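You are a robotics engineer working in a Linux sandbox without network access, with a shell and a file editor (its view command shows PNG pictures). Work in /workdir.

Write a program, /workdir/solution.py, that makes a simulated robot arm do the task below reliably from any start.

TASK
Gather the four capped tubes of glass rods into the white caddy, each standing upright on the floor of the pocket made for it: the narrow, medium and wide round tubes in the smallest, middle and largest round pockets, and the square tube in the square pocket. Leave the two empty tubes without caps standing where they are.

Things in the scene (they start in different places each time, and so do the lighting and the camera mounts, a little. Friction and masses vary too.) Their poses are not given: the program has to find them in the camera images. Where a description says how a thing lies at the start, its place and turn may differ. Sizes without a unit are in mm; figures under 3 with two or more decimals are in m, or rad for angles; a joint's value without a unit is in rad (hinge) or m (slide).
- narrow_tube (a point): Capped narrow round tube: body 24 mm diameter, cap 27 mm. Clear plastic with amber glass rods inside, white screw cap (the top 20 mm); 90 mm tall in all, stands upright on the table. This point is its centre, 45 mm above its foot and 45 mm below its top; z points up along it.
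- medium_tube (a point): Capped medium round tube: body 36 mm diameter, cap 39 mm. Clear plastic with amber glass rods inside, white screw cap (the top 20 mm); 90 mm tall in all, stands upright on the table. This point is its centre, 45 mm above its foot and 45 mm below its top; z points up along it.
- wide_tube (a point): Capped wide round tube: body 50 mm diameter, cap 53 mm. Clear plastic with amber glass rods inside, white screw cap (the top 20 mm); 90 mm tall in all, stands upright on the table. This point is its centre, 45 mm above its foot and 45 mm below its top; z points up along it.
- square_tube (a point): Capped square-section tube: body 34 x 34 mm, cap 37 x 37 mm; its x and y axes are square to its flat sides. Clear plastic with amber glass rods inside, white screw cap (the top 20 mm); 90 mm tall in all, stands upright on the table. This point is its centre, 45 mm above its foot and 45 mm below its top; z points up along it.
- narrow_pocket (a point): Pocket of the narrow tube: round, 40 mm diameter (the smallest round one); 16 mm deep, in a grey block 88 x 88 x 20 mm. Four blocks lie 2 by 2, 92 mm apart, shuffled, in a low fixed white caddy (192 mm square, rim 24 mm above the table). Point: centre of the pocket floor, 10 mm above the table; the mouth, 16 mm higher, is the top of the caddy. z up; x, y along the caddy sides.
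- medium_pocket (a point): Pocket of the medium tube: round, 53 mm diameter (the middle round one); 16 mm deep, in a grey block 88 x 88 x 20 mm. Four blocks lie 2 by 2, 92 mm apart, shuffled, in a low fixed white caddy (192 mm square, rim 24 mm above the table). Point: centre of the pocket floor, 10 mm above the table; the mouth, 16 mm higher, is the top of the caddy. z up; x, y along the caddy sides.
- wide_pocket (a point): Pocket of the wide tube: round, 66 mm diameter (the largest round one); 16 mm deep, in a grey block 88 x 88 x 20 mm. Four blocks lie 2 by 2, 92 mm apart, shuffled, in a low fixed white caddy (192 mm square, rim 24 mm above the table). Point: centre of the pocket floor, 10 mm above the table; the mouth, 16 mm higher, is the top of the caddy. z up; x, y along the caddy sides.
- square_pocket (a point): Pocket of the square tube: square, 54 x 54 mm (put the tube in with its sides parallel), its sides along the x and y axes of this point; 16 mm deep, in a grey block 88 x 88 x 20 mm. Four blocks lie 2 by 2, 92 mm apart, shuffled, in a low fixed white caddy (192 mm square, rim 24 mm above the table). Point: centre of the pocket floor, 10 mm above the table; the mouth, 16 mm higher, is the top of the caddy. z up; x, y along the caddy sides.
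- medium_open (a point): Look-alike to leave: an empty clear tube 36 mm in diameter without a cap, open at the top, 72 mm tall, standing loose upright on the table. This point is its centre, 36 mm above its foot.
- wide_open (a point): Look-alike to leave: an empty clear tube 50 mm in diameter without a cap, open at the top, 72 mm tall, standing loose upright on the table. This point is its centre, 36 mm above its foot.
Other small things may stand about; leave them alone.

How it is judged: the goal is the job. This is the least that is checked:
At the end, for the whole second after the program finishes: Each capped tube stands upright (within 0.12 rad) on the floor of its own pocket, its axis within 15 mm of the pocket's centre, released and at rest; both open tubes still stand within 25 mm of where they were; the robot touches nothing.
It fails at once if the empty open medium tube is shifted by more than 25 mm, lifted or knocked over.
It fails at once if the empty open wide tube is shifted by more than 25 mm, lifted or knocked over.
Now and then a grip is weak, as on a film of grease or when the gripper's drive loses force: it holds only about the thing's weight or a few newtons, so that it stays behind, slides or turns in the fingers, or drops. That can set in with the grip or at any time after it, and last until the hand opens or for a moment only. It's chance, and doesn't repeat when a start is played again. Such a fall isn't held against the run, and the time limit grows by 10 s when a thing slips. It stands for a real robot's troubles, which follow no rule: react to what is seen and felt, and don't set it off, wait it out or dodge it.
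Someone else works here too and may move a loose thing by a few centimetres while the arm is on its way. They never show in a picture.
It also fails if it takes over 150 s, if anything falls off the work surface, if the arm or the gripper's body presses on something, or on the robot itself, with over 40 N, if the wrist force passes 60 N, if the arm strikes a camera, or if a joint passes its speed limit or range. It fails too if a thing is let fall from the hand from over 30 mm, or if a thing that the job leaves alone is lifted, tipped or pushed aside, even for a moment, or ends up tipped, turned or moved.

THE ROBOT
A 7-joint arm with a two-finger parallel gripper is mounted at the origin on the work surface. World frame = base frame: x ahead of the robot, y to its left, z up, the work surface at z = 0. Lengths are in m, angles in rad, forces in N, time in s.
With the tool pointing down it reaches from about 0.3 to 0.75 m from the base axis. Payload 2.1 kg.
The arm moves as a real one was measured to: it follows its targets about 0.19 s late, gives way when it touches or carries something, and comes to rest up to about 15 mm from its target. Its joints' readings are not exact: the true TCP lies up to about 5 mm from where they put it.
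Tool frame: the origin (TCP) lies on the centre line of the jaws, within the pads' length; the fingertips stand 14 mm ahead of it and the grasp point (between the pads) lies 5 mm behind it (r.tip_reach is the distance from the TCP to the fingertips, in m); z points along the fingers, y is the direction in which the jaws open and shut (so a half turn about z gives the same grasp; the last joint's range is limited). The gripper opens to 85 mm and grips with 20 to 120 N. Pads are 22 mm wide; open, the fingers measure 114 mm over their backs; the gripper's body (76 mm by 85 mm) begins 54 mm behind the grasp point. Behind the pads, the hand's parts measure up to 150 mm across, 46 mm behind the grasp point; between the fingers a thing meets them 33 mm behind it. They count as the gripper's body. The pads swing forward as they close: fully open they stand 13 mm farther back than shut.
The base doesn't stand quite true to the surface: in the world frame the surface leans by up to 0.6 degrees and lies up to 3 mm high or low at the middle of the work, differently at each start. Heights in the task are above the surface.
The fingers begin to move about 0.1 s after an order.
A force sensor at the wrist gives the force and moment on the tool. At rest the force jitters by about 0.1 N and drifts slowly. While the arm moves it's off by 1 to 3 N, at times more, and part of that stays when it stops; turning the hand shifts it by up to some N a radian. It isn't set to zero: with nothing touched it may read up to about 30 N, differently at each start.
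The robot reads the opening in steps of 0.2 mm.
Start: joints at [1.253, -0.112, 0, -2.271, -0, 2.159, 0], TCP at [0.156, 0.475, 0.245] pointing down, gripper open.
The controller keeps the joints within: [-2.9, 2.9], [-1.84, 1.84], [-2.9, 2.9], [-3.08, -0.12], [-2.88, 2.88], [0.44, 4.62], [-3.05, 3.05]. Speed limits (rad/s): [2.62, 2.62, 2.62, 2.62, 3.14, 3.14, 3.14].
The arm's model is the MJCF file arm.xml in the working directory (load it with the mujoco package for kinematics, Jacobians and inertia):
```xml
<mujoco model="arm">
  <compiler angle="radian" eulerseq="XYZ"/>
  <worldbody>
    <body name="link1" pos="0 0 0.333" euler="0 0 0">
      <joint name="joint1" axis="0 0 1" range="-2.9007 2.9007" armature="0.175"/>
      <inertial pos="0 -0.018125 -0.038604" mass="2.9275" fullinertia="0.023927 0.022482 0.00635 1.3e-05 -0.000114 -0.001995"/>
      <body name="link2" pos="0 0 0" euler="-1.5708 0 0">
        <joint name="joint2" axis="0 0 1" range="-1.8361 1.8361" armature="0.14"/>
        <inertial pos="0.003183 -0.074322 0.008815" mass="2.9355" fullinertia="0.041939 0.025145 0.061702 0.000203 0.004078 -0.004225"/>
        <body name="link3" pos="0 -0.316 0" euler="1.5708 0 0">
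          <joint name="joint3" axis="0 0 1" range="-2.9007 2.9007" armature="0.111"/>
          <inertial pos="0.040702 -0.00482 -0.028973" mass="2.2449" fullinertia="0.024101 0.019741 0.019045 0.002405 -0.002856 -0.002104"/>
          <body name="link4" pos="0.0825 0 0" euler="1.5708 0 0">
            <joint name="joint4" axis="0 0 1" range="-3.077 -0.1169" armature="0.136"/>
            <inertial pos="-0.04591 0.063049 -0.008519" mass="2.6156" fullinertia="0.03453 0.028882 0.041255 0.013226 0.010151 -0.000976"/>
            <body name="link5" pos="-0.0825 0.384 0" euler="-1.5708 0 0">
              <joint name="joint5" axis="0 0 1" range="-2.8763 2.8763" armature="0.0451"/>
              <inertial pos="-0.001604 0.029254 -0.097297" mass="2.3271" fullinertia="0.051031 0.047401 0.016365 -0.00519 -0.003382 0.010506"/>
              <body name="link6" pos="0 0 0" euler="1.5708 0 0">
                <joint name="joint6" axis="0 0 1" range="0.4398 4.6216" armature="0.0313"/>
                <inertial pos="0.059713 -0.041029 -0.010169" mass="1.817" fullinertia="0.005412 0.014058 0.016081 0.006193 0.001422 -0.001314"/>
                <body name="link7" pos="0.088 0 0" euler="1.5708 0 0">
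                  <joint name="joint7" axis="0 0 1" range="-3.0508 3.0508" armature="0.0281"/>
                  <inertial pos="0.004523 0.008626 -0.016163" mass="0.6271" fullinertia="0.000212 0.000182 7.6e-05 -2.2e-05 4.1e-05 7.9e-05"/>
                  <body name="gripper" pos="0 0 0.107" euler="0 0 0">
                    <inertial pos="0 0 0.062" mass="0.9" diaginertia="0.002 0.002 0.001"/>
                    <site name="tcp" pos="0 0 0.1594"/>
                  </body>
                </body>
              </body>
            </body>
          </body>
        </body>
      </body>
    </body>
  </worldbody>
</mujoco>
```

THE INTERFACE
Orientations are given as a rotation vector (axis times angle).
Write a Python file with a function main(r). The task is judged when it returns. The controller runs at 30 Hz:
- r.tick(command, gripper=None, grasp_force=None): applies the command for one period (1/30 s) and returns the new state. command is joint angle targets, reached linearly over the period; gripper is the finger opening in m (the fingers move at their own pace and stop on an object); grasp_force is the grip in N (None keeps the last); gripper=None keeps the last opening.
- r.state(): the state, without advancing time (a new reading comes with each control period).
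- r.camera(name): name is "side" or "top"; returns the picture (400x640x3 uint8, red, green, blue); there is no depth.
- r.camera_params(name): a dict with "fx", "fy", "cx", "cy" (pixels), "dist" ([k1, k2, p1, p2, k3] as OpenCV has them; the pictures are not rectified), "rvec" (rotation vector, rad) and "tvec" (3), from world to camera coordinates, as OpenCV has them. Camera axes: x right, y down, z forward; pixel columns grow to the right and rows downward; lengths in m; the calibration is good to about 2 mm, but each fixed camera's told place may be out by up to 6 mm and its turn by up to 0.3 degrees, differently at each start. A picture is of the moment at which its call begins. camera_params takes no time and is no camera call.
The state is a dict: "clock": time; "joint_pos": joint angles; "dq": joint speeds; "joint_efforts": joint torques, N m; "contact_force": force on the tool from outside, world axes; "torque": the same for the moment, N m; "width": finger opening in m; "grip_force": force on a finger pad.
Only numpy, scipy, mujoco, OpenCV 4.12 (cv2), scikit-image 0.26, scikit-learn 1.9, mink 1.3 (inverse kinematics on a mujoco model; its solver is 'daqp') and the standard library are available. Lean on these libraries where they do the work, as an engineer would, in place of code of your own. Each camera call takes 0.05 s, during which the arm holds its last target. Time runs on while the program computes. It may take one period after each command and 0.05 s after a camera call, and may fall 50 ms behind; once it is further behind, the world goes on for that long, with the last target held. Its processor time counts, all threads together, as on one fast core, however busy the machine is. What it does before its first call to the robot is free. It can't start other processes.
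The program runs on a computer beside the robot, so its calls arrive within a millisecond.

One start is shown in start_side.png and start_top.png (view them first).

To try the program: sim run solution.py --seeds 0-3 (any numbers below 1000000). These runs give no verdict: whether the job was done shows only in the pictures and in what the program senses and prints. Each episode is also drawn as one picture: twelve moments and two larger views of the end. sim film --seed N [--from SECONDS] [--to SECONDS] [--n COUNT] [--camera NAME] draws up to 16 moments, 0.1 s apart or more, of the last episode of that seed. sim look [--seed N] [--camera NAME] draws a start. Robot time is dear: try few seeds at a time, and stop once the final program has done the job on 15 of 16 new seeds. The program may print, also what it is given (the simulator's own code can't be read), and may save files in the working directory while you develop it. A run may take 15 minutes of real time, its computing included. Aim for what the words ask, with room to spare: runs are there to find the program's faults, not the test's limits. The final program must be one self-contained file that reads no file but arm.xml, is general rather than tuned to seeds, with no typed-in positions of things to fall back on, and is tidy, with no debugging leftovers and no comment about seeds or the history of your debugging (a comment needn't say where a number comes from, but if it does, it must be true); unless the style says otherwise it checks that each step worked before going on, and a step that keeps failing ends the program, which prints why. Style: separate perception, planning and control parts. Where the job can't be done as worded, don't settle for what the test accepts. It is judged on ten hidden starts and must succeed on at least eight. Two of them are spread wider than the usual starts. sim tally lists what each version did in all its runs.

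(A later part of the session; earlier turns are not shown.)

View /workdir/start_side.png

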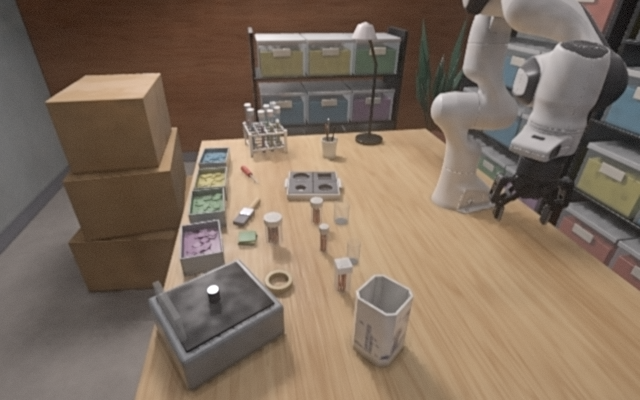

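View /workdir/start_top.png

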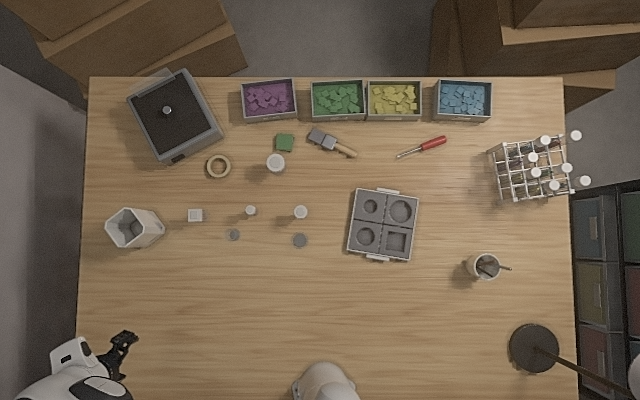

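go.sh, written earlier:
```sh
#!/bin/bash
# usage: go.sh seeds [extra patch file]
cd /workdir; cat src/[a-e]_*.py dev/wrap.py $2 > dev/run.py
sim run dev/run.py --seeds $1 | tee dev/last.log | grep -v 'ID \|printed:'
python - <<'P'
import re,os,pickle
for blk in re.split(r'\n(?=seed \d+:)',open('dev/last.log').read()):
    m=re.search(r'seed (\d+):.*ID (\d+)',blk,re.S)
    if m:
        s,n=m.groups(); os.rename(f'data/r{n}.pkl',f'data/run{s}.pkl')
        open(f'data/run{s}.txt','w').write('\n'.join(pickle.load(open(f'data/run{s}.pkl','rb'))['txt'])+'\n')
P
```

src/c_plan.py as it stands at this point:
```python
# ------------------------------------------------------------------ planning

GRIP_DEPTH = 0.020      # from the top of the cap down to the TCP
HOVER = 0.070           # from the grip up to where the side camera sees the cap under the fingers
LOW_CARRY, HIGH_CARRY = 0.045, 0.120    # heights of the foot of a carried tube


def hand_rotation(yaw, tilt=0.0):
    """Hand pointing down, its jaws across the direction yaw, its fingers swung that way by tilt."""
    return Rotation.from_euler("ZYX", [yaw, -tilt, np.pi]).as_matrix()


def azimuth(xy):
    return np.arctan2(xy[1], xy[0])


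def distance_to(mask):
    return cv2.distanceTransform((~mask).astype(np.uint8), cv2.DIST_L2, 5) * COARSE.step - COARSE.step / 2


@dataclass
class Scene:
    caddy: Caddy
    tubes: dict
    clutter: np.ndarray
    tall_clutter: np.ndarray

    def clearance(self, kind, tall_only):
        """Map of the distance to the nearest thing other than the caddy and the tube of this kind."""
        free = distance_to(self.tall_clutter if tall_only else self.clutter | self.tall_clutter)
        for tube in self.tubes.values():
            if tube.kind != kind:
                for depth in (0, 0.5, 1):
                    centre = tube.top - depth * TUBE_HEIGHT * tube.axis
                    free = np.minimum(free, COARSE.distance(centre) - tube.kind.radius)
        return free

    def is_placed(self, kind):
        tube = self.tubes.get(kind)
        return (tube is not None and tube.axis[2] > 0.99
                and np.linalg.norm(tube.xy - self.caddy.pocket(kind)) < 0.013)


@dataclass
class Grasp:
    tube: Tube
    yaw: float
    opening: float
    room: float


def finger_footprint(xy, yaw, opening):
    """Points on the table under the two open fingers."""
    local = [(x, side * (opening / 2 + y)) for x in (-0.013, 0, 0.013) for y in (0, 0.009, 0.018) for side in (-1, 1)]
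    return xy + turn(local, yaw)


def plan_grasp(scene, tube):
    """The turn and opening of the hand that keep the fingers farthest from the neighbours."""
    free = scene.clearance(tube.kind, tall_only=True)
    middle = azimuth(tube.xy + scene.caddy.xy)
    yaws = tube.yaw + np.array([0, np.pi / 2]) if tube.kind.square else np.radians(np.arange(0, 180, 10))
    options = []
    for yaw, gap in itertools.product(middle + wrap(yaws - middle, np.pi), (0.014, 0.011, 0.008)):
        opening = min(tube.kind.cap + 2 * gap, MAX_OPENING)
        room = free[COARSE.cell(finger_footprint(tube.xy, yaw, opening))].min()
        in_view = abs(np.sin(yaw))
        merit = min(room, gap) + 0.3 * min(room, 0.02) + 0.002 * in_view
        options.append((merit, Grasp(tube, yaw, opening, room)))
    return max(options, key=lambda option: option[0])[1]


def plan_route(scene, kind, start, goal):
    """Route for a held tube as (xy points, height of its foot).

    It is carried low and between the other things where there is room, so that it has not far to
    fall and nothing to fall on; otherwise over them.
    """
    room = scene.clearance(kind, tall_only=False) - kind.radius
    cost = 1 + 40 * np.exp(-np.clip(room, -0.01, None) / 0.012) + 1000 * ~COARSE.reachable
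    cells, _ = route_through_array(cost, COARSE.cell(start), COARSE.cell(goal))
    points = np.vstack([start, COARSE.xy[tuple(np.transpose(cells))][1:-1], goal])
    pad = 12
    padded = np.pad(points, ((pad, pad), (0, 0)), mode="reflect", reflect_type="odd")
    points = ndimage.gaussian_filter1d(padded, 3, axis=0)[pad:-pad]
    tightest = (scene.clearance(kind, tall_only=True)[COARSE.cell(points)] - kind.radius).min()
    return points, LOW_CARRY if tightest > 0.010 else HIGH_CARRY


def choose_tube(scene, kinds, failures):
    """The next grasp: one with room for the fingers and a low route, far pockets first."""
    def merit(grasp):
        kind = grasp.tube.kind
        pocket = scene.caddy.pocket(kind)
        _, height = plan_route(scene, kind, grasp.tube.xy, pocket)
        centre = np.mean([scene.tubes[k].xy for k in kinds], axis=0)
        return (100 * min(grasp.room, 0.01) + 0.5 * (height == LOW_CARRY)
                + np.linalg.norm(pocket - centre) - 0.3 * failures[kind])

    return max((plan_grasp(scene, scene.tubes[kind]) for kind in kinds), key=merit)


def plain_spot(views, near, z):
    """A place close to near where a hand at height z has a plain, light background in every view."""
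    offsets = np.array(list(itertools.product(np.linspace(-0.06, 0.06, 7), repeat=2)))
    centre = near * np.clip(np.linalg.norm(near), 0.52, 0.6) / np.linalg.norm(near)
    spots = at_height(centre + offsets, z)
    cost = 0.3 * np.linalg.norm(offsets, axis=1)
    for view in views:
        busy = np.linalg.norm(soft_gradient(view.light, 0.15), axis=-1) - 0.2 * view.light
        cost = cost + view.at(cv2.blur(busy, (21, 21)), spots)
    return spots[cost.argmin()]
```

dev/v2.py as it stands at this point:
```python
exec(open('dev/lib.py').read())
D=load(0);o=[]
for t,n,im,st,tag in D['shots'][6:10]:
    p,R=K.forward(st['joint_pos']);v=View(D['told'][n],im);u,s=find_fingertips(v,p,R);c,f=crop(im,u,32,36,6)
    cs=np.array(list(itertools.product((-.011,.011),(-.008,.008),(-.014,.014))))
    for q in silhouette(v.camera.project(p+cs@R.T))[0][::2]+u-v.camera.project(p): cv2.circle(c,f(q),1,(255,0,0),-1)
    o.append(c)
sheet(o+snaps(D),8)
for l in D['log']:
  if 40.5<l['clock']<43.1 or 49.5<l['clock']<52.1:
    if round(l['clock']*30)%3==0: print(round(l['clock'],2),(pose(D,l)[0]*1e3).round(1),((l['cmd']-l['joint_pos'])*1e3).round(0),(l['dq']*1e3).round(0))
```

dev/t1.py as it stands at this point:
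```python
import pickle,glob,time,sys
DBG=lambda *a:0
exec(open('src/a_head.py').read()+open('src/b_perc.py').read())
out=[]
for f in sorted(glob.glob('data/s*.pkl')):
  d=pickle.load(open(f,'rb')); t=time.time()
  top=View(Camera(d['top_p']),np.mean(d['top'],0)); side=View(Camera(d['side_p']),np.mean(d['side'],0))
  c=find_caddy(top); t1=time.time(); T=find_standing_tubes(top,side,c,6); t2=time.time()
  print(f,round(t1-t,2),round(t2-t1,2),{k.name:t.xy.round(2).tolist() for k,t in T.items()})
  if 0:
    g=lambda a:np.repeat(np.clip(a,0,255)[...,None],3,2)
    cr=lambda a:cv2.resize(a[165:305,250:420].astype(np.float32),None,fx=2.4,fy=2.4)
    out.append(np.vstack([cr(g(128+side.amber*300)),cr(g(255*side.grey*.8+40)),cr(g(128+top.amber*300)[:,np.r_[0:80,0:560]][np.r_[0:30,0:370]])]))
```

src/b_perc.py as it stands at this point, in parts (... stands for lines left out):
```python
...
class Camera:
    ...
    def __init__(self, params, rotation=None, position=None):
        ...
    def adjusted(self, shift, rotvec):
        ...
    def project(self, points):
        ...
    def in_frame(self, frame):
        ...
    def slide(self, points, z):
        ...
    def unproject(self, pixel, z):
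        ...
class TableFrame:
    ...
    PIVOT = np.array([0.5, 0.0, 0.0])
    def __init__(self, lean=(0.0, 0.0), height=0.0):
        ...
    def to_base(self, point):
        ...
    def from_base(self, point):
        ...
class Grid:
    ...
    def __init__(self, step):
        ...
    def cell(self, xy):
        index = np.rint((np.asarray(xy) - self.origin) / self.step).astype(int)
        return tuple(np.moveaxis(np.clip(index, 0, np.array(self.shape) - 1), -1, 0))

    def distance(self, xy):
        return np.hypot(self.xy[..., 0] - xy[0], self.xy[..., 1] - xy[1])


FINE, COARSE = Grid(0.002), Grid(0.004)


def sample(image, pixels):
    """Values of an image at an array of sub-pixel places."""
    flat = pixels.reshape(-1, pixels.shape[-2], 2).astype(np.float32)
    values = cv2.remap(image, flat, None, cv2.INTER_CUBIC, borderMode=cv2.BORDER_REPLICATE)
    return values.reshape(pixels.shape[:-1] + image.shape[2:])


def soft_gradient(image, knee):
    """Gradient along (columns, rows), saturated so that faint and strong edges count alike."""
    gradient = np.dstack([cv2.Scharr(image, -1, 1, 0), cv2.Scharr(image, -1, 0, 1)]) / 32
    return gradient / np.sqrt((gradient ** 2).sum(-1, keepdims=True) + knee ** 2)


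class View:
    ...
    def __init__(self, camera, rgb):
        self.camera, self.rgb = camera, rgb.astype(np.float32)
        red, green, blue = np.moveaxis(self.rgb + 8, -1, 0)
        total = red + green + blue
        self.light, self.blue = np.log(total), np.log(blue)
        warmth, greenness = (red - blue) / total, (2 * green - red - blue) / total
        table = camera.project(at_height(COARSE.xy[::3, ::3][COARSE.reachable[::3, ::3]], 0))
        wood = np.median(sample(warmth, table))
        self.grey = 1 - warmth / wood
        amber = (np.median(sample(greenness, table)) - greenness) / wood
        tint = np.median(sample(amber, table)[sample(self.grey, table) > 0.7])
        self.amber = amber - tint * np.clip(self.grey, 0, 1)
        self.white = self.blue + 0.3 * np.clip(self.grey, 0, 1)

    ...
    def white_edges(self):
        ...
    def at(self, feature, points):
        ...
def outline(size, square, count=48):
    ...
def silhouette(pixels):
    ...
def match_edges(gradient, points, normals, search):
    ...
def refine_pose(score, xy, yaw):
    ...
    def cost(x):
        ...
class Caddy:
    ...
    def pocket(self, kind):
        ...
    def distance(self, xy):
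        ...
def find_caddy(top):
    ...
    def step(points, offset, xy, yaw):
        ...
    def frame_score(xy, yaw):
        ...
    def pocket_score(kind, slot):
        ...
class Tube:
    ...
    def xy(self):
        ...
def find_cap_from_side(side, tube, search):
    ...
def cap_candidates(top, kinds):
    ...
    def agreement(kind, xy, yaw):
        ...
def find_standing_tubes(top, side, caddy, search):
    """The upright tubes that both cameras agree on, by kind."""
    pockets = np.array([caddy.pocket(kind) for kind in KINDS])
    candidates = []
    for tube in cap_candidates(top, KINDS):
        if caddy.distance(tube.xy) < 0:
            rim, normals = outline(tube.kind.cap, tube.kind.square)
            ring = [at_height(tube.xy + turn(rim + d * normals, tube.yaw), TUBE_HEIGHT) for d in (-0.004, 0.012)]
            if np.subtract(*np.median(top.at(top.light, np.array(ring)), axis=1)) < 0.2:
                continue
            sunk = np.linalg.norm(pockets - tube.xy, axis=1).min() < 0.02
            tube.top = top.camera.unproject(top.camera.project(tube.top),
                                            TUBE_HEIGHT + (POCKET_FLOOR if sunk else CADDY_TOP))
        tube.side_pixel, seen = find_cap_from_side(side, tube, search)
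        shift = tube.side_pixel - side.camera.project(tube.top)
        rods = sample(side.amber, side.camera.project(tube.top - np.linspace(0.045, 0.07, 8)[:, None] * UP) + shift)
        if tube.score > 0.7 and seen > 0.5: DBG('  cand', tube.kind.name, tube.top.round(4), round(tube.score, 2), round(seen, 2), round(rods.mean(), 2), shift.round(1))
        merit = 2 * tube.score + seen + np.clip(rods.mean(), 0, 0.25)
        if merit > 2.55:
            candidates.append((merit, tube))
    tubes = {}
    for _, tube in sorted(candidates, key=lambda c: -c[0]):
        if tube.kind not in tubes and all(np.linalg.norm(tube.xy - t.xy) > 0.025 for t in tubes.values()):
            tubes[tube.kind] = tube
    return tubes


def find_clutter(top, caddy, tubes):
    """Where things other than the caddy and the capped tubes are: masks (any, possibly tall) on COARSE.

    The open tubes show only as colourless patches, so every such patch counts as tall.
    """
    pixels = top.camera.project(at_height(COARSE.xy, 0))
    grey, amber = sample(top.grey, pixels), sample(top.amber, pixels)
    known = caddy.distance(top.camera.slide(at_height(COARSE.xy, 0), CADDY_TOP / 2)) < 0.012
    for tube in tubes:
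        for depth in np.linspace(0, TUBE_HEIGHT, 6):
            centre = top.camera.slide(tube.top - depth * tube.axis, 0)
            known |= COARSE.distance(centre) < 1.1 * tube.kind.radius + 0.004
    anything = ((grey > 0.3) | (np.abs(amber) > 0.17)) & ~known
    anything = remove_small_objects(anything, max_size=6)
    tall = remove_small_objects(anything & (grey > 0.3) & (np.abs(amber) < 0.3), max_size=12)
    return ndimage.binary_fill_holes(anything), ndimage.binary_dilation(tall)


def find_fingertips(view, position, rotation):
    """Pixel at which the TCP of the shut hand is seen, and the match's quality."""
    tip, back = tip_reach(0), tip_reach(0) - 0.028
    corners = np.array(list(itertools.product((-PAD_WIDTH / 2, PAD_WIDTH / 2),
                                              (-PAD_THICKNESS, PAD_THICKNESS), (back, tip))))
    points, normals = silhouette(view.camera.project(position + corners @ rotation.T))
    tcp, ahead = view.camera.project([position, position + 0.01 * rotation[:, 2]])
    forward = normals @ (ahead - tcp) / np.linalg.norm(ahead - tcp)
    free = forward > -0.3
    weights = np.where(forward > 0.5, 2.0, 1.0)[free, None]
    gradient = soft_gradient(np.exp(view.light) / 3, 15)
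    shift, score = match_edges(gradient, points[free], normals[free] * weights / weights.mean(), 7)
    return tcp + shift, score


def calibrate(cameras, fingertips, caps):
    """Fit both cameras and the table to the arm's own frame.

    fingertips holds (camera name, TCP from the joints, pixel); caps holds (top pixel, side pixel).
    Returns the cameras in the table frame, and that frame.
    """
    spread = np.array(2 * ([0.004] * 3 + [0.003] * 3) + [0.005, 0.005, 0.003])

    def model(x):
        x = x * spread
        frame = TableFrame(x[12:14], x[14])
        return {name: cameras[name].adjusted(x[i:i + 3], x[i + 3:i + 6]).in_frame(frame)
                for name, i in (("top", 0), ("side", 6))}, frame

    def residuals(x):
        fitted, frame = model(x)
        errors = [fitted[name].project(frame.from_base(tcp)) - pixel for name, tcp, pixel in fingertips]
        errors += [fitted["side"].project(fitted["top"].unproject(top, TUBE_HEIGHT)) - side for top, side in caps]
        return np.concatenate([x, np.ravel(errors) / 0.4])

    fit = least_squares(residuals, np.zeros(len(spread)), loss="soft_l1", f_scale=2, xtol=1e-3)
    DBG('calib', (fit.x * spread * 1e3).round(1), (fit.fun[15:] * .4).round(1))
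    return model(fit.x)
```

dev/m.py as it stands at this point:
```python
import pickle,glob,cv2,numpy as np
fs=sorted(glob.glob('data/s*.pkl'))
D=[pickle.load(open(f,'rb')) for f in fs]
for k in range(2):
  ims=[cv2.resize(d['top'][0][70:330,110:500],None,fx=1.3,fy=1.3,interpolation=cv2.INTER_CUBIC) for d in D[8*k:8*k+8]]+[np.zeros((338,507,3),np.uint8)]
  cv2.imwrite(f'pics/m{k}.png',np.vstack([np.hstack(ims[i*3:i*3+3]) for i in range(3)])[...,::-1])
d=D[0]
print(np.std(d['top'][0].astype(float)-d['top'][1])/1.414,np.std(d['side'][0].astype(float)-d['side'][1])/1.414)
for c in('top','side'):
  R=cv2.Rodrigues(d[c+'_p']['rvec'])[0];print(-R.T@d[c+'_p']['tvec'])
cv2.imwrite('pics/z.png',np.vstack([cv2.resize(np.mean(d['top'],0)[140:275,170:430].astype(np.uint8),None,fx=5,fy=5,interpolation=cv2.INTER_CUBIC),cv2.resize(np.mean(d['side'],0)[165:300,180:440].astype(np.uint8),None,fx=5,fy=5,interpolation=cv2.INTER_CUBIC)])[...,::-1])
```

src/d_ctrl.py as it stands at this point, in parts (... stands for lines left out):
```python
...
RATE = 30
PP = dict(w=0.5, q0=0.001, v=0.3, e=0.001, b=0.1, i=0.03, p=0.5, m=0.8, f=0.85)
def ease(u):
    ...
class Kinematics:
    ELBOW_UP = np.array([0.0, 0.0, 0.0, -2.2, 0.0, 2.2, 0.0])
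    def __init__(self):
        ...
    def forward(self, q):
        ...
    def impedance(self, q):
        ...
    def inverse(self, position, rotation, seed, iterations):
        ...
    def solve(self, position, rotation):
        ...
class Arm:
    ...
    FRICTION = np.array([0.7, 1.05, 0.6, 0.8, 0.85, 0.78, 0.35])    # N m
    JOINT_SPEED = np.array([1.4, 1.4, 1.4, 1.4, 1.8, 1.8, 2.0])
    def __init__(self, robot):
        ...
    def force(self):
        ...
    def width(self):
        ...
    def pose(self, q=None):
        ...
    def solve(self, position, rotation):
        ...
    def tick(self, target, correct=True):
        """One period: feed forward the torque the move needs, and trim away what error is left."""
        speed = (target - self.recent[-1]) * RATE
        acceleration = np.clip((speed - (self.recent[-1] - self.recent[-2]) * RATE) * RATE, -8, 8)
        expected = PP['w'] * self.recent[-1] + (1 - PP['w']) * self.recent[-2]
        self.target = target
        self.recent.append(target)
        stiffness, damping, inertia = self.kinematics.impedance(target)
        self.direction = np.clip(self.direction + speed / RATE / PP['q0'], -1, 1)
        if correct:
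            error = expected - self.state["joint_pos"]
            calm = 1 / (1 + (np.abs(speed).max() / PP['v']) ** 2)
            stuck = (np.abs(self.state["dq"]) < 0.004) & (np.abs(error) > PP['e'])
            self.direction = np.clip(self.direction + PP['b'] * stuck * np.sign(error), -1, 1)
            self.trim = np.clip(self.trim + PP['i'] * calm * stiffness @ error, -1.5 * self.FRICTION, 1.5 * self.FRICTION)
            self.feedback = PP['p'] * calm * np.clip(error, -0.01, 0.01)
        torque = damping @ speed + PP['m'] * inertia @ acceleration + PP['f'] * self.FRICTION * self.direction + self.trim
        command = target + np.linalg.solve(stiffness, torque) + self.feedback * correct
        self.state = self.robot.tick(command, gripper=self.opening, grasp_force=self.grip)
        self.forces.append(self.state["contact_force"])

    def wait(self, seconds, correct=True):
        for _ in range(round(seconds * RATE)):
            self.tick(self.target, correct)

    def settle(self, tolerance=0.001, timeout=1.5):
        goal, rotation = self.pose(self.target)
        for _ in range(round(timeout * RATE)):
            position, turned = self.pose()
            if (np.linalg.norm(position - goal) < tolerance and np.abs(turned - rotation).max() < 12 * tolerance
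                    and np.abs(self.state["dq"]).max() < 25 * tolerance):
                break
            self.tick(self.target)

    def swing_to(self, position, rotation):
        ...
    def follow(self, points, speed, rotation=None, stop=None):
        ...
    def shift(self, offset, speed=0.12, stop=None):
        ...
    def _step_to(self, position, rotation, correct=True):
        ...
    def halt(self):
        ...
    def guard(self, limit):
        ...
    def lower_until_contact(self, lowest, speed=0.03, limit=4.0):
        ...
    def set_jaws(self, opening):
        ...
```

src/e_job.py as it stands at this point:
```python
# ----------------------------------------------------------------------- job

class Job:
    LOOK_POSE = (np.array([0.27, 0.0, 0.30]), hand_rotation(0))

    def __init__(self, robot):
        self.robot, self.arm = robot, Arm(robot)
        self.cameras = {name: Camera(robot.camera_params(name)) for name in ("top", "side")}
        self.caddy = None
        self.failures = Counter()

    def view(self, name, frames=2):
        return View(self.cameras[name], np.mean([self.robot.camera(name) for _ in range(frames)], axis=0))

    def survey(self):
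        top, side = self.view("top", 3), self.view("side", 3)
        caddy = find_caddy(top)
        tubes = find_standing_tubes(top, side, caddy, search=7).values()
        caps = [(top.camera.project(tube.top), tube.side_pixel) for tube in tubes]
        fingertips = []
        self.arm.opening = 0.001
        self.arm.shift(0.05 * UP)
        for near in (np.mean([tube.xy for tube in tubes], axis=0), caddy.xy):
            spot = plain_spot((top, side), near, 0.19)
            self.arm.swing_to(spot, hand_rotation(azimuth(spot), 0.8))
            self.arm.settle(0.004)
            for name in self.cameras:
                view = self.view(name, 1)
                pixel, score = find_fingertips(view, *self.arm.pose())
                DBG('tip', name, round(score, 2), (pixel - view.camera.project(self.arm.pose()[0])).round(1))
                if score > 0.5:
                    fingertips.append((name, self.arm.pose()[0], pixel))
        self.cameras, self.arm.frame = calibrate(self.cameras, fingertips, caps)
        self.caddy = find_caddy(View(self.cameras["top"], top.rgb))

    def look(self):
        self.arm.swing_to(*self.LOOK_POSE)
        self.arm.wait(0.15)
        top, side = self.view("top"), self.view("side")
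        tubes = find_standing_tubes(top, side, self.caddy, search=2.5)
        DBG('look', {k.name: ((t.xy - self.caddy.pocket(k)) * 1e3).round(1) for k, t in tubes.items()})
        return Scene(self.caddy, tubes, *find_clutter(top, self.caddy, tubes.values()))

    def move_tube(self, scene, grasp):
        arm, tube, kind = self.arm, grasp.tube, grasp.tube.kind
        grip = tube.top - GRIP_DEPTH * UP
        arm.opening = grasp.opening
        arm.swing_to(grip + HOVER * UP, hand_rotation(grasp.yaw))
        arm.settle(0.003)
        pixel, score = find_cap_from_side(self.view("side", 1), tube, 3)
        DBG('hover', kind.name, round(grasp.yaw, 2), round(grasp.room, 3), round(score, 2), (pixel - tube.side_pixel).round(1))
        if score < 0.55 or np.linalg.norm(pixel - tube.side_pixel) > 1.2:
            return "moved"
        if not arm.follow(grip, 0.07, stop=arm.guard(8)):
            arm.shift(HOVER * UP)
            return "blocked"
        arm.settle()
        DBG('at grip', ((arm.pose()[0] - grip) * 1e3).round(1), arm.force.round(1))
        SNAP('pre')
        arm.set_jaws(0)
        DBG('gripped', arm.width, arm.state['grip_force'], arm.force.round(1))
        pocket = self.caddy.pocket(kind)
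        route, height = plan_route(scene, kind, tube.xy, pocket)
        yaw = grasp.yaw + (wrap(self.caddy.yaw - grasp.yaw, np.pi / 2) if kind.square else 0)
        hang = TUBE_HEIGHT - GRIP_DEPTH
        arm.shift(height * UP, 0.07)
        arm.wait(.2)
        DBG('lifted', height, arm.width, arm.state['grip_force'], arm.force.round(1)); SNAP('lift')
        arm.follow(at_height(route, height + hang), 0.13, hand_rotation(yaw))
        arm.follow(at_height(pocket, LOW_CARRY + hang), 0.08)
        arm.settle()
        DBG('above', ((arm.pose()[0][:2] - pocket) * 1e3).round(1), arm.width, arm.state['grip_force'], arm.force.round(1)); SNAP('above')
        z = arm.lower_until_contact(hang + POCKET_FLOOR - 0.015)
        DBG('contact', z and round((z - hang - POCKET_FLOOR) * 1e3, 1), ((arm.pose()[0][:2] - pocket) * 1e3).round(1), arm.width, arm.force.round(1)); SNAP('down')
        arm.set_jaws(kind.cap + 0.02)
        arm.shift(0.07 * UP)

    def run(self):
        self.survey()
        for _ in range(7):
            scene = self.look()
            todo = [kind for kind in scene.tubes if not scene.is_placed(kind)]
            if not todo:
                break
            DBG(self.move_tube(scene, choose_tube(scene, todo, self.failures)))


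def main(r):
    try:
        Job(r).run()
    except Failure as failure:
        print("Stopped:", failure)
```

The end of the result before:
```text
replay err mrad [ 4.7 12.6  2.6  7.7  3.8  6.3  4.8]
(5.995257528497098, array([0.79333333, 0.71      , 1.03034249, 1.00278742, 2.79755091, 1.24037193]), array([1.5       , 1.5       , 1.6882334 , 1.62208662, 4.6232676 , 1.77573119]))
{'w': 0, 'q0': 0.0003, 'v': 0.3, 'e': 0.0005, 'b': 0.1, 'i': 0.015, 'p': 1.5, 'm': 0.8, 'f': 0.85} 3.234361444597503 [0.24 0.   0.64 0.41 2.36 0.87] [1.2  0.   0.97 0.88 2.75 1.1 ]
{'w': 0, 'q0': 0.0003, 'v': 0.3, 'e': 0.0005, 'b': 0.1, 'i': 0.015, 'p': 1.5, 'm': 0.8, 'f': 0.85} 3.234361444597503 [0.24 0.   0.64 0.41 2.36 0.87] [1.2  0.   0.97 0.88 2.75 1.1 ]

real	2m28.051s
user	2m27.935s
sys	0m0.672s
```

```bash
cd /workdir; sed -i "s/^PP = .*/PP = dict(w=0.0, q0=0.0004, v=0.3, e=0.0007, b=0.1, i=0.02, p=1.0, m=0.8, f=0.85)/" src/d_ctrl.py
python - <<'E'
s=open('src/c_plan.py').read()
a=s.index('    offsets = np.array(list(itertools.product(np.linspace(-0.06')
s=s[:a]+'''    radii, angles = np.meshgrid(np.linspace(0.52, 0.64, 7), azimuth(near) + np.linspace(-0.2, 0.2, 11))
    spots = at_height((radii.ravel() * heading(angles.ravel())).T, z)
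    cost = np.linalg.norm(spots[:, :2] - near, axis=1)
    for view in views:
        busy = np.clip(np.abs(view.grey) + np.abs(view.amber), 0.25, 1)
        cost = cost + 2 * view.at(cv2.blur(busy, (21, 21)), spots)
    return spots[cost.argmin()]


'''
s=s.replace("has a plain, light background","has bare table behind it")
open('src/c_plan.py','w').write(s)
E
cat > dev/v3.py <<'E'
exec(open('dev/lib.py').read())
D=load(0);o=[];o2=[]
for t,n,im,st,tag in D['shots'][6:10]:
    p,R=K.forward(st['joint_pos']);u=D['told'][n].project(p);c,f=crop(im,u,32,32,10);o.append(c)
    w=c[...,0].astype(int)-c[...,2];o2.append(np.repeat(np.clip(w*3+20,0,255)[...,None],3,2).astype(np.uint8))
d=pickle.load(open('data/s10.pkl','rb'))
top=View(Camera(d['top_p']),np.mean(d['top'],0));u=top.camera.project([.35,.34,.09])
o3=[crop(np.clip(x,0,255).astype(np.uint8),u,32,32,10)[0] for x in (top.rgb,np.dstack([top.grey*200+30]*3),np.dstack([(top.white-4)*200]*3))]
sheet(o+o2+o3,4)
print([(t.kind.name,t.xy.round(3),round(t.score,2)) for t in cap_candidates(top,KINDS) if t.xy[1]>.3])
E
python dev/v3.py
```

View /workdir/pics/z.png

```text
[('medium', array([0.344, 0.342]), 0.68), ('wide', array([0.568, 0.328]), 1.0), ('square', array([0.343, 0.347]), 0.68)]
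```

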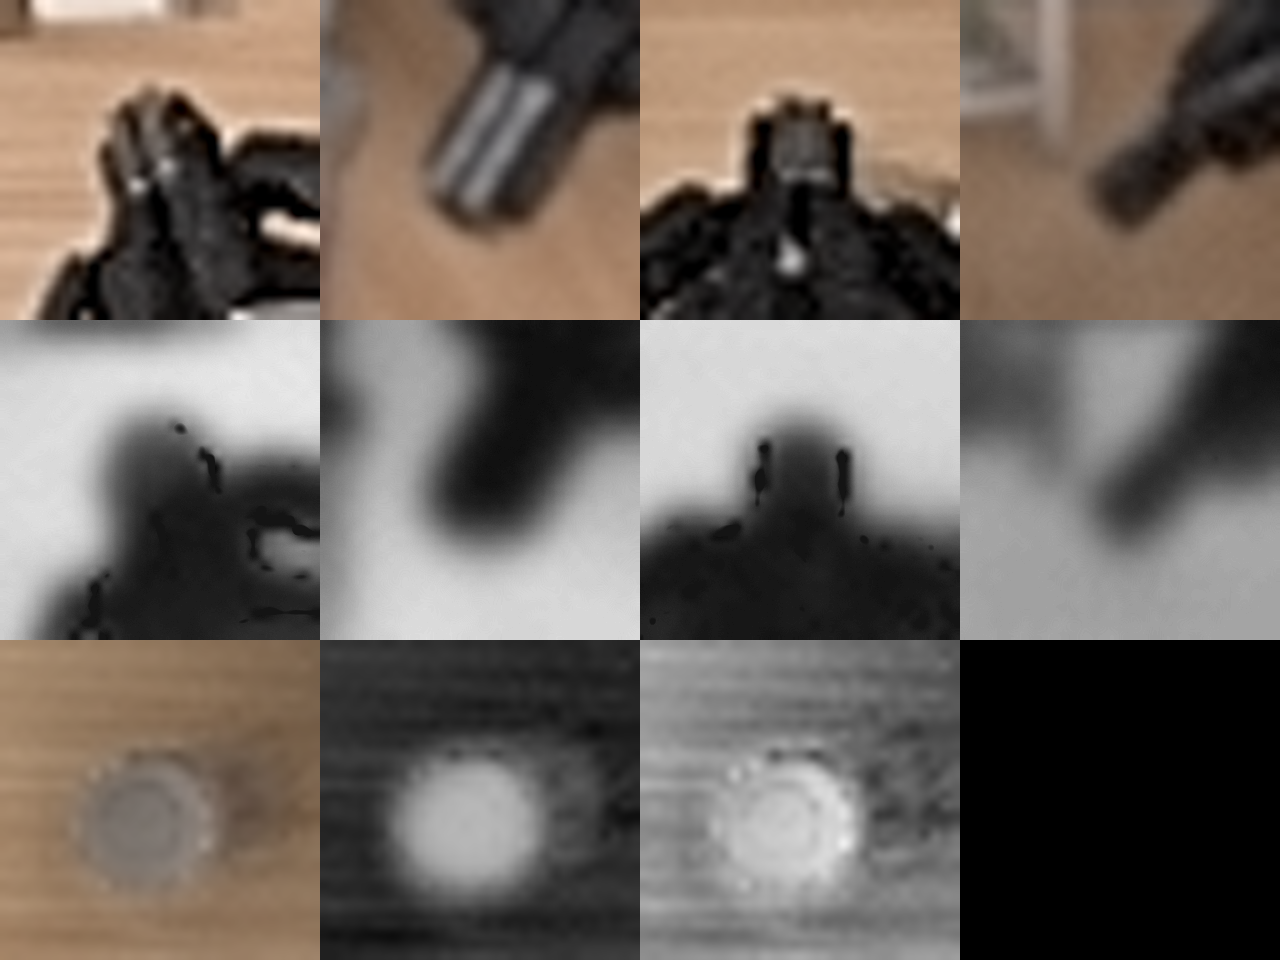

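```bash
cd /workdir; python - <<'E'
s=open('src/b_perc.py').read()
a=s.index('def find_fingertips');b=s.index('def calibrate')
s=s[:a]+'''def find_fingertips(view, position, rotation):
    """Pixel at which the TCP of the shut hand is seen against the table, and the match's quality."""
    zoom, half, search = 4, 14, 7
    sections = ((0.0, 0.008), (0.010, 0.012), (0.038, 0.013), (0.06, 0.013))    # behind the tips, half thickness
    corners = np.array([(x * PAD_WIDTH / 2, y * thickness, tip_reach(0) - back)
                        for back, thickness in sections for x in (-1, 1) for y in (-1, 1)])
    tcp = view.camera.project(position)
    hull = cv2.convexHull(np.int32(16 * zoom * (view.camera.project(position + corners @ rotation.T) - tcp + half)))
    size = 2 * half * zoom + 1
    shape = cv2.fillConvexPoly(np.zeros((size, size), np.uint8), hull, 255, cv2.LINE_AA, 4)
    template = cv2.GaussianBlur(shape.astype(np.float32), (0, 0), COLOUR_BLUR * zoom)
    radius = 0.019 * view.camera.params["fx"] / np.linalg.norm(position - view.camera.position) + 1
    centre = view.camera.project(position + 0.007 * rotation[:, 2]) - tcp + half
    window = np.linalg.norm(pixel_grid(size) / zoom - centre, axis=-1) < radius
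    patch = sample(view.rgb[..., 2] - view.rgb[..., 0], tcp - half - search + pixel_grid(size + 2 * search * zoom) / zoom)
    scores = cv2.matchTemplate(patch, template, cv2.TM_CCOEFF_NORMED, mask=window.astype(np.float32))
    _, score, _, best = cv2.minMaxLoc(np.nan_to_num(scores, posinf=0, neginf=0))
    return tcp + np.array(best) / zoom - search, score


'''+s[b:]
s=s.replace('def soft_gradient','''def pixel_grid(size):
    return np.stack(np.meshgrid(np.arange(size), np.arange(size)), axis=-1)


def soft_gradient''').replace("FINE, COARSE = Grid(0.002), Grid(0.004)\n","FINE, COARSE = Grid(0.002), Grid(0.004)\nCOLOUR_BLUR = 1.5    # pixels; the cameras smear colour more than brightness\n").replace("self.blue + 0.3 * np.clip","self.blue + WG * np.clip")
open('src/b_perc.py','w').write(s)
E
cat > dev/t3.py <<'E'
exec(open('dev/lib.py').read())
DBG=lambda *a:0
ds=[pickle.load(open(f,'rb')) for f in sorted(glob.glob('data/s*.pkl'))];ref=None
for WG in (1.0,.3,.6):
  T=[];S=[];M=[];n=0;pos=[]
  for d in ds:
    top=View(Camera(d['top_p']),np.mean(d['top'][:2],0)); side=View(Camera(d['side_p']),np.mean(d['side'][:2],0))
    if 'c' not in d:d['c']=find_caddy(top)
    t=find_standing_tubes(top,side,d['c'],7);n+=len(t);C=cap_candidates(top,KINDS)
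    for x in t.values():
        T.append(x.score);S.append(find_cap_from_side(side,x,7)[1]);M.append(x.score-max([0]+[c.score for c in C if c.kind!=x.kind and np.linalg.norm(c.xy-x.xy)<.015]))
  print(WG,n,np.sort(T)[:4].round(2),np.sort(S)[:4].round(2),np.sort(M)[:4].round(2))
E
python dev/t3.py
```

```text
1.0 64 [0.9  0.93 0.95 0.96] [0.7  0.83 0.87 0.87] [0.04 0.04 0.06 0.07]
0.3 63 [0.91 0.92 0.95 0.96] [0.68 0.77 0.8  0.82] [0.08 0.11 0.12 0.12]
0.6 64 [0.81 0.92 0.93 0.96] [0.7  0.8  0.84 0.86] [0.04 0.06 0.08 0.1 ]
```

```bash
cd /workdir; python - <<'E'
s=open('src/b_perc.py').read()
s=s.replace("WG *","0.7 *")
a=s.index("    tubes = {}\n    for _, tube in sorted");b=s.index('def find_clutter')
s=s[:a]+'''
    def total(choice):
        chosen = [c for c in choice if c is not None]
        apart = all(np.linalg.norm(a.xy - b.xy) > 0.022 for (_, a), (_, b) in itertools.combinations(chosen, 2))
        return apart * sum(merit for merit, _ in chosen)

    choices = itertools.product(*([None] + [c for c in candidates if c[1].kind == kind] for kind in KINDS))
    return {c[1].kind: c[1] for c in max(choices, key=total) if c is not None}


'''+s[b:]
s=s.replace("        if tube.score > 0.7 and seen > 0.5: DBG","        if tube.score > 0.85 and seen > 0.6: DBG")
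open('src/b_perc.py','w').write(s)
E
cat > dev/p_cal.py <<'E'

def _run(self):
    self.survey(); arm=self.arm
    scene=self.look(); g=max((plan_grasp(scene,t) for t in scene.tubes.values() if t.kind.name in('medium','narrow')),key=lambda g:scene.clearance(g.tube.kind,True)[COARSE.cell(g.tube.xy)])
    t=g.tube; grip=t.top-.015*UP; arm.opening=t.kind.cap+.026; P=[]
    arm.swing_to(grip+.07*UP,hand_rotation(np.pi/2)); arm.settle(.003)
    for yaw in (np.pi/2,0):
        arm.follow(grip+.05*UP,.1,hand_rotation(yaw)); arm.follow(grip,.07); t0=arm.state['clock']; arm.settle(); DBG('settle',arm.state['clock']-t0,(arm.pose()[0]-grip)*1e3)
        arm.set_jaws(0); arm.wait(.2,False); P.append(arm.pose()[0]); SNAP('g'); arm.set_jaws(t.kind.cap+.026); arm.shift(.05*UP)
    t2=self.look().tubes[t.kind]
    DBG('TRUTH seen-arm',(t2.xy-[P[0][0],P[1][1]])*1e3,t.xy)
    arm.opening=0; c=self.caddy.xy; arm.swing_to(at_height(c,.1),hand_rotation(0)); arm.settle(); arm.follow(at_height(c+turn([.012,.012],self.caddy.yaw),.06),.08); arm.settle()
    DBG('TRUTH z',(arm.lower_until_contact(.02)-.04)*1e3); arm.shift(.05*UP)
Job.run=_run
E
dev/go.sh 0-3 dev/p_cal.py; grep -h -v cand data/run[0-3].txt
```

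```text
seed 0: ran (26.4 s, 0.93 s of it while the program computed)
  peaks (forces smoothed over 0.04 s; joint_speed as a share of its limit): {'wrist_N': 10.74, 'joint_speed': 0.64}
seed 1: ran (26.01 s, 0.57 s of it while the program computed)
  peaks (forces smoothed over 0.04 s; joint_speed as a share of its limit): {'wrist_N': 9.28, 'joint_speed': 0.6}
seed 2: ran (27.1 s, 0.67 s of it while the program computed)
  peaks (forces smoothed over 0.04 s; joint_speed as a share of its limit): {'wrist_N': 9.34, 'joint_speed': 0.6}; upsets: ['tube_narrow was moved 19 mm at 2.5 s']
seed 3: ran (26.78 s, 0.82 s of it while the program computed)
  peaks (forces smoothed over 0.04 s; joint_speed as a share of its limit): {'wrist_N': 9.01, 'joint_speed': 0.6}; upsets: ['tube_narrow was moved 25 mm at 3.1 s']
seed 0 drawn, picture: /workdir/pics/film_35_0.png
seed 1 drawn, picture: /workdir/pics/film_35_1.png
seed 2 drawn, picture: /workdir/pics/film_35_2.png
seed 3 drawn, picture: /workdir/pics/film_35_3.png
4 run
  0.38 caddy 0.95 0.57
  2.64 tip top 0.94 [ 1.  -0.5]
  2.69 tip side 0.97 [ 0.8 -0.5]
  4.17 tip top 0.93 [-0.5  0.5]
  4.22 tip side 0.97 [1.8 0.8]
  4.22 calib [-0.  -0.7  5.9 -0.3 -0.1 -3.   3.8  5.7  1.4  2.4  1.8  0.3  3.8  0.3  1. ] [-0.5  0.1  0.3  0.3  0.5 -0.2 -0.5 -0.4 -0.2 -0.2  0.7 -0.1 -0.5 -0.1  0.2  0.5]
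  4.39 caddy 0.96 0.54
  6.77 look {'narrow': array([147.6, 188.5]), 'medium': array([ 16.7, 235.6]), 'wide': array([-63.8, 528.1]), 'square': array([ -1.9, 512.4])}
 10.70 settle 1.0999999999999996 [0.94961217 0.29724491 0.02450486]
 16.35 settle 1.4667000000000012 [0.4842409  0.0830158  0.74386266]
 19.55 look {'narrow': array([147.6, 188.5]), 'medium': array([ 16.5, 239.5]), 'wide': array([-63.8, 528.1]), 'square': array([ -2. , 512.4])}
 19.60 TRUTH seen-arm [-1.77070573  3.90829205] [0.42398792 0.10017603]
 24.63 TRUTH z 1.742165630965492
  0.39 caddy 0.81 0.66
  2.66 tip top 0.9 [-2.3  3.8]
  2.71 tip side 0.9 [ 1.2 -0.8]
  3.96 tip top 0.95 [-3.2  3.8]
  4.01 tip side 0.96 [1.  0.5]
  4.01 calib [ 6.1 -5.1  5.6  2.   2.3  0.5  2.1 -0.8 -1.9  1.6  2.6 -0.4  0.6  1.  -0.5] [-0.2 -0.3  0.2  0.5  0.5 -0.2  0.2 -0.6  0.1 -0.1  0.3 -0.1 -0.7 -0.1 -0.4  0.2]
  4.19 caddy 0.83 0.66
  6.49 look {'narrow': array([-93. , 454.2]), 'medium': array([-166.5,  337.6]), 'wide': array([-110. ,  227.6]), 'square': array([-264.5,  369. ])}
  9.99 settle 0.8333999999999993 [ 0.71294708  0.59815109 -0.26736616]
 15.28 settle 1.0999999999999996 [0.83968966 0.23543098 0.10626078]
 18.62 look {'narrow': array([-93. , 454.1]), 'medium': array([-167.1,  341.4]), 'wide': array([-110.3,  227.5]), 'square': array([-264.6,  367.4])}
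 18.68 TRUTH seen-arm [-1.60825672  3.68617833] [0.51829856 0.15803718]
 24.31 TRUTH z 0.3356164448546778
  0.47 caddy 0.8 0.59
  2.74 tip top 0.96 [ 1.  -0.5]
  2.79 tip side 0.95 [-1.2  1.8]
  4.31 tip top 0.74 [-0.5 -0.2]
  4.36 tip side 0.97 [-0.8  1.2]
  4.36 calib [-0.3  0.4  3.5 -0.2 -1.6 -0.9 -0.6  0.9  4.2  1.1 -0.8  0.9  1.7 -4.7 -1.3] [-0.4 -0.3  0.4 -0.1  0.6 -0.3  0.2  0.2 -0.4 -0.1 -0.4  0.4 -0.1 -0.   0.4 -0.5]
  4.53 caddy 0.81 0.55
  6.70 look {'narrow': array([ 42.3, 369.8]), 'medium': array([110.9, 521.8]), 'wide': array([-137.8,  416.2]), 'square': array([ 11.6, 372.9])}
 10.82 settle 0.7667000000000002 [ 0.61012924  0.1049477  -0.55442463]
 15.81 settle 0.8332999999999995 [ 0.81505717 -0.13771613  0.22252488]
 19.93 look {'narrow': array([ 42.3, 369.8]), 'medium': array([114.4, 528.3]), 'wide': array([-137.8,  416.2]), 'square': array([ 11.5, 373.1])}
 19.93 TRUTH seen-arm [2.20330442 6.46435547] [0.68220172 0.2514787 ]
 25.37 TRUTH z -0.23093918831793708
  0.57 caddy 0.85 0.63
  2.86 tip top 0.97 [2.5 1. ]
  2.91 tip side 0.97 [ 0.8 -1.2]
  4.53 tip top 0.95 [0.5 1.2]
  4.58 tip side 0.75 [ 0.8 -2.8]
  4.58 calib [ 1.4  2.7  5.  -1.5 -0.2  2.6  0.9  1.3 -0.7 -2.9 -0.3 -3.1  1.6 -1.  -5.5] [-0.5 -0.2  0.3 -0.2  0.7 -0.5  0.4  1.3 -0.8  0.1  0.2  0.1 -0.4 -0.4 -0.  -0.2]
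  4.76 caddy 0.87 0.58
  6.88 look {'narrow': array([148.8, 292.1]), 'medium': array([-187.3,  649.8]), 'wide': array([-148. ,  113.3]), 'square': array([ 25.1, 502.6])}
 11.11 settle 1.5 [0.66457059 0.30390804 0.68958894]
 16.06 settle 0.7999999999999989 [ 0.63621646  0.39993421 -0.19711823]
 19.61 look {'narrow': array([149., 292.]), 'medium': array([-187.2,  653.5]), 'wide': array([-148. ,  113.2]), 'square': array([ 25.1, 502.6])}
 19.61 TRUTH seen-arm [-0.28073532  2.98751794] [0.38996571 0.40989453]
 25.01 TRUTH z 3.407871327795145
```

```bash
cd /workdir; cat > dev/v4.py <<'E'
exec(open('dev/lib.py').read())
o=[]
for s in sys.argv[1:]:
  D=load(s)
  for t,n,im,st,tag in D['shots'][6:10]:
    p,R=K.forward(st['joint_pos']);v=View(D['told'][n],im);u,sc=find_fingertips(v,p,R);c,f=crop(im,u,32,26,11)
    cs=np.array([(x*.011,y*th,tip_reach(0)-b) for b,th in ((0,.008),(.01,.012),(.038,.013)) for x in(-1,1) for y in(-1,1)])
    for q in silhouette(v.camera.project(p+cs@R.T))[0][::2]+u-v.camera.project(p): cv2.circle(c,f(q),1,(255,0,0),-1)
    o.append(c)
sheet(o,4)
E
python dev/v4.py 0 1 2 3; python - <<'E'
exec(open('dev/lib.py').read())
D=load(0)
for l in D['log']:
  if 7.8<l['clock']<10.8 and round(l['clock']*30)%3==0: print(round(l['clock'],2),(pose(D,l)[0]*1e3).round(1),((l['cmd']-l['joint_pos'])*1e3).round(0),(l['dq']*1e3).round(0))
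E
```

View /workdir/pics/z.png

```text
7.9 [423.6  96.2 147.3] [ 20.   6. -12.  -2.  22.  25. -79.] [  98.  365.   -1.   69.   14.  264. -572.]
8.0 [424.7  99.4 140.7] [ 12. -28. -10. -11.  22.  -0.  -6.] [  33.   68.    0.    6.    9.   38. -130.]
8.1 [424.9 100.  141.1] [ 11. -14.  -8.  -5.  20.  -2.   6.] [  0. -37.  -7.   0.  18.   6.   0.]
8.2 [425.4  99.9 142.2] [ 11. -14.  -6.  -7.  16.  -4.  11.] [-0. -8. -7. -1.  3.  0. -1.]
8.3 [425.5  99.8 142.3] [ 11. -19.  -4. -10.  10.  -8.  19.] [ 1.  0.  0. -1. -0. -2. -0.]
8.4 [425.5  99.8 142.3] [ 11. -26.  -1. -14.   4. -12.  24.] [ 2.  1. -1.  0.  0.  2. 22.]
8.5 [425.5 100.  142.4] [  9. -31.   1. -17.  -1. -16.  25.] [ 7. -9. -1. -0.  1. -1. 17.]
8.6 [425.7 100.4 143. ] [  7.  19.   4. -30.  -4.  46.  24.] [10. -8.  0.  2.  0.  1. 17.]
8.7 [424.  100.3 141. ] [  4.  51.   5. -32.   1.  88.  15.] [  4.  54.   0. -93.  -1. 122.  -0.]
8.8 [422.4  99.9 133.1] [  1.  26.   6. -22.   5.  65.  14.] [   1.  185.   -0. -134.    1.  359.   -0.]
8.9 [421.5  99.6 124.2] [-1. -4.  8. -6.  1. 15. 20.] [  0. 146.   1. -44.  -0. 191.   0.]
9.0 [421.3  99.5 121.4] [-2. 21. 10. -0. -4. 24. 26.] [1. 4. 1. 2. 1. 4. 7.]
9.1 [421.2  99.5 121. ] [-4. 66. 10. -3.  0. 67. 16.] [ 1. 41.  1.  1. -0. 20.  9.]
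9.2 [421.8  99.6 116.7] [ -6.  95.  10.  -8.  11. 107.   3.] [ -0. 216.  -1. -16.  -0. 275.   1.]
9.3 [423.5  99.9 105.7] [ -7.  90.  10. -10.  20. 103.  -7.] [  0. 368.  -0. -53.   0. 459.  -0.]
9.4 [423.7  99.7  90.9] [-6. 56. 11. -9. 22. 74. -7.] [  1. 394.   0. -40.  -1. 420.   1.]
9.5 [423.3  99.5  78.2] [ -6.  12.  11. -10.  22.  30.  -4.] [ -0. 281.  -0.   0.   4. 250.   1.]
9.6 [422.1  99.2  71.5] [ -6. -17.  12.  -8.  20.   3.   0.] [ 0. 81. -2.  0.  4.  8.  1.]
9.7 [421.9  99.1  71. ] [ -6. -14.  12.  -3.  18.   2.   6.] [  0. -12.  -0.   9.  -1.  -3.  -1.]
9.8 [423.1  99.4  71.9] [ -5. -14.  13.  -4.  15.  -5.  12.] [-0. -1.  1. 22.  0. -1.  1.]
9.9 [424.   99.6  72.4] [ -5. -19.  13.  -7.  14. -12.  17.] [-0. -0. -0.  7. -0.  0. -0.]
10.0 [424.1  99.7  72.5] [ -5. -22.  13.  -5.  12. -21.  18.] [ 0. -1.  0. -1.  0. -1. 23.]
10.1 [424.2  99.8  72.7] [ -5. -22.  13.  -1.  12. -30.  15.] [ -0. -10.   4.  -0.   0.   1.   8.]
10.2 [424.5 100.   73.4] [ -5. -19.  12.   5.  11. -39.  17.] [  0. -17.   2.   2.   0.   0.   0.]
10.3 [424.8 100.1  74.1] [ -5. -16.  12.   5.  10. -40.  20.] [ -0.  -5.   0.  24.   0. -58.  18.]
10.4 [424.9 100.2  74.5] [ -5. -18.  12.  -1.   8. -30.  17.] [ -1.   1.   3.  19.  -0. -35.  14.]
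10.5 [425.  100.3  74.7] [ -5. -23.  12.  -6.   5. -29.  15.] [ 1.  1.  1. -1.  0.  1.  0.]
10.6 [425.  100.4  74.7] [ -5. -29.  11. -10.   3. -31.  12.] [ 0. -3.  2.  0.  0. -0.  0.]
10.7 [424.9 100.5  75. ] [ -6. -30.  11. -15.   4. -27.   7.] [  0. -14.   2.  -1.  -0. -15.   0.]
```

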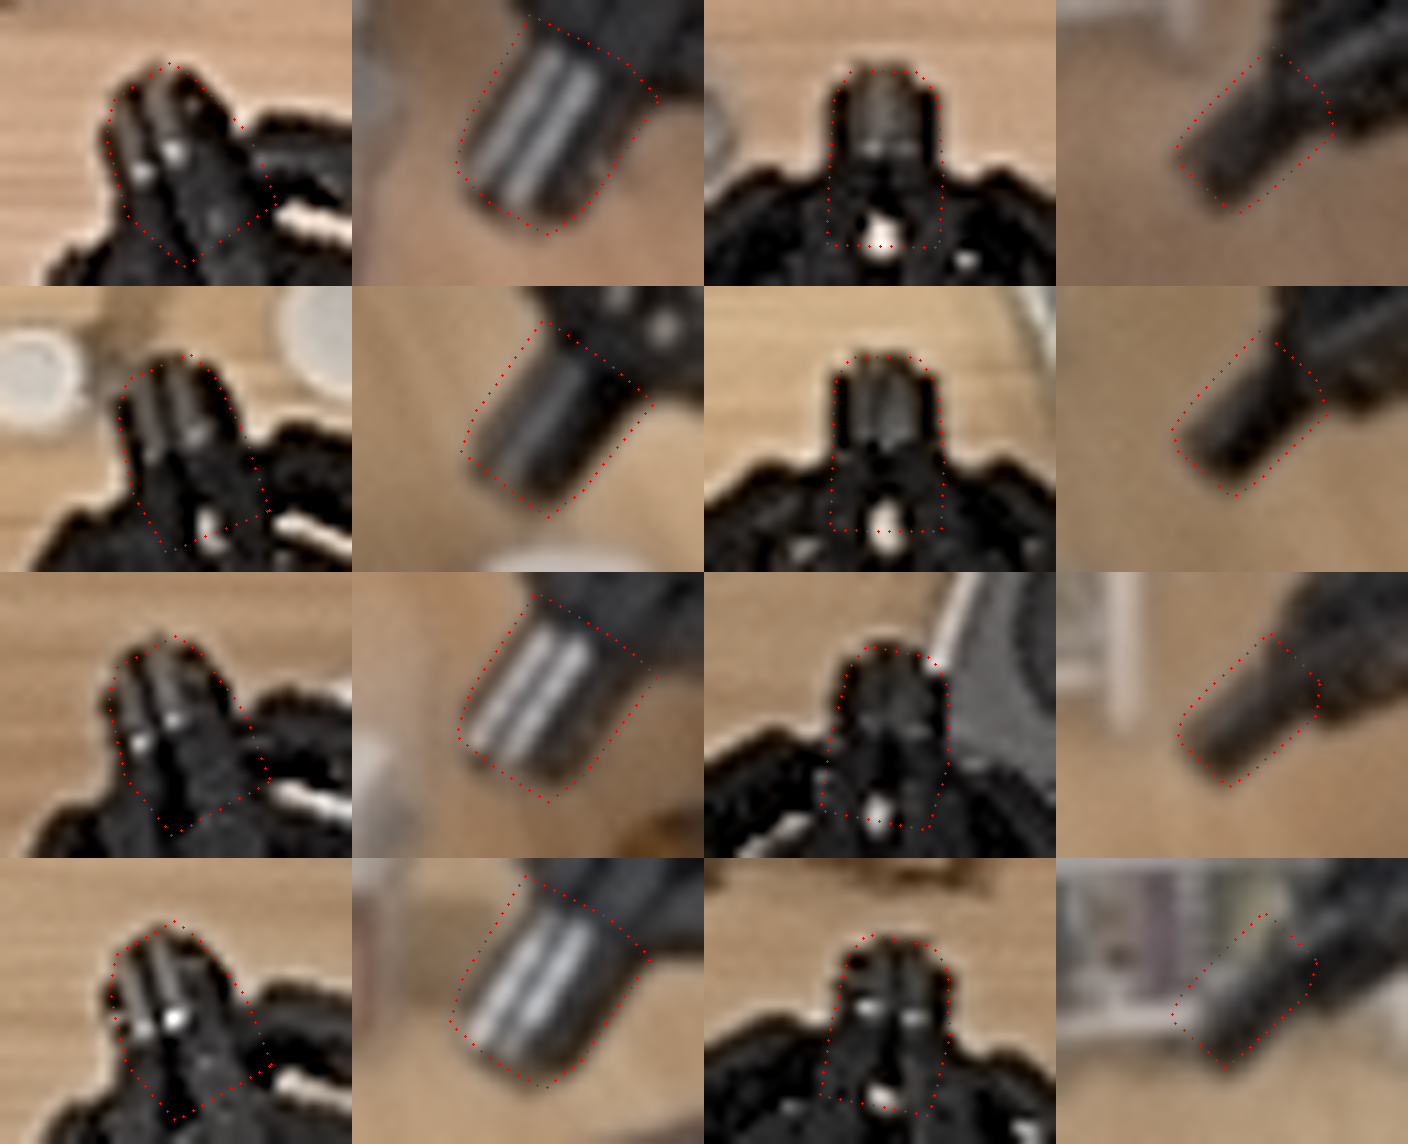

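```bash
cd /workdir; python - <<'E'
s=open('src/c_plan.py').read()
s=s.replace('''def azimuth(xy)''','''def showing_rotation(position, camera):
    """Hand tilted outward from under the wrist, so that the camera looks squarely at its side."""
    fingers = hand_rotation(azimuth(position), 0.8)[:, 2]
    jaws = np.cross(camera.position - position, fingers)
    jaws *= -1 / np.linalg.norm(jaws)
    return np.column_stack([np.cross(jaws, fingers), jaws, fingers])


def azimuth(xy)''')
s=s.replace("np.linspace(-0.2, 0.2, 11)","np.linspace(-0.35, 0.35, 17)").replace("np.linspace(0.52, 0.64, 7)","np.linspace(0.50, 0.66, 9)").replace("cost + 2 * view.at","cost + 4 * view.at")
open('src/c_plan.py','w').write(s)
s=open('src/d_ctrl.py').read()
s=s.replace("torque = damping @ speed","torque = PP['d'] * damping @ speed").replace("m=0.8,","m=0.6, d=0.75,").replace("b=0.1,","b=0.15,")
s=s.replace("np.linalg.norm(position - goal) < tolerance","np.linalg.norm((position - goal) * [1, 1, 0.5]) < tolerance").replace("tolerance=0.001,","tolerance=0.0012,")
open('src/d_ctrl.py','w').write(s)
s=open('src/e_job.py').read()
s=s.replace("hand_rotation(azimuth(spot), 0.8)","showing_rotation(spot, top.camera)").replace("if score > 0.5:","if score > 0.82:")
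s=s.replace("        arm.set_jaws(kind.cap + 0.02)\n","        DBG('tilt',(arm.pose()[1][:2,2]*70).round(1))\n        arm.set_jaws(kind.cap + 0.02)\n")
open('src/e_job.py','w').write(s)
E
python - <<'E'
exec(open('dev/lib.py').read())
c=load(0)['told']['top']
for r in (.5,.66):
  for a in (-.9,-.4,0,.5,1.):
    p=at_height(r*heading(a),.19);R=showing_rotation(p,c);q=K.solve(p,R);print(r,a,R[:,1].round(2),q if q is None else q.round(2))
E
```

```text
0.5 -0.9 [-0.44 -0.82  0.38] [-0.9  -0.09 -0.   -2.93  0.    3.64 -0.55]
0.5 -0.4 [-0.21 -0.96  0.19] [-0.4  -0.09 -0.   -2.93  0.    3.64 -0.27]
0.5 0 [ 0.01 -1.    0.01] [-0.   -0.09  0.   -2.93  0.    3.64 -0.01]
0.5 0.5 [ 0.28 -0.94 -0.21] [ 0.5  -0.09  0.   -2.93 -0.    3.64  0.3 ]
0.5 1.0 [ 0.49 -0.77 -0.4 ] [ 1.   -0.09  0.   -2.93 -0.    3.64  0.58]
0.66 -0.9 [-0.36 -0.83  0.44] [-0.9   0.26 -0.   -2.41 -0.    3.47 -0.65]
0.66 -0.4 [-0.17 -0.96  0.22] [-0.4   0.26 -0.   -2.41 -0.    3.47 -0.32]
0.66 0 [ 0.01 -1.    0.01] [ 0.    0.26 -0.   -2.41 -0.    3.47 -0.02]
0.66 0.5 [ 0.23 -0.94 -0.25] [ 0.5   0.26  0.   -2.41  0.    3.47  0.36]
0.66 1.0 [ 0.41 -0.79 -0.46] [ 1.    0.26  0.   -2.41  0.    3.47  0.69]
```

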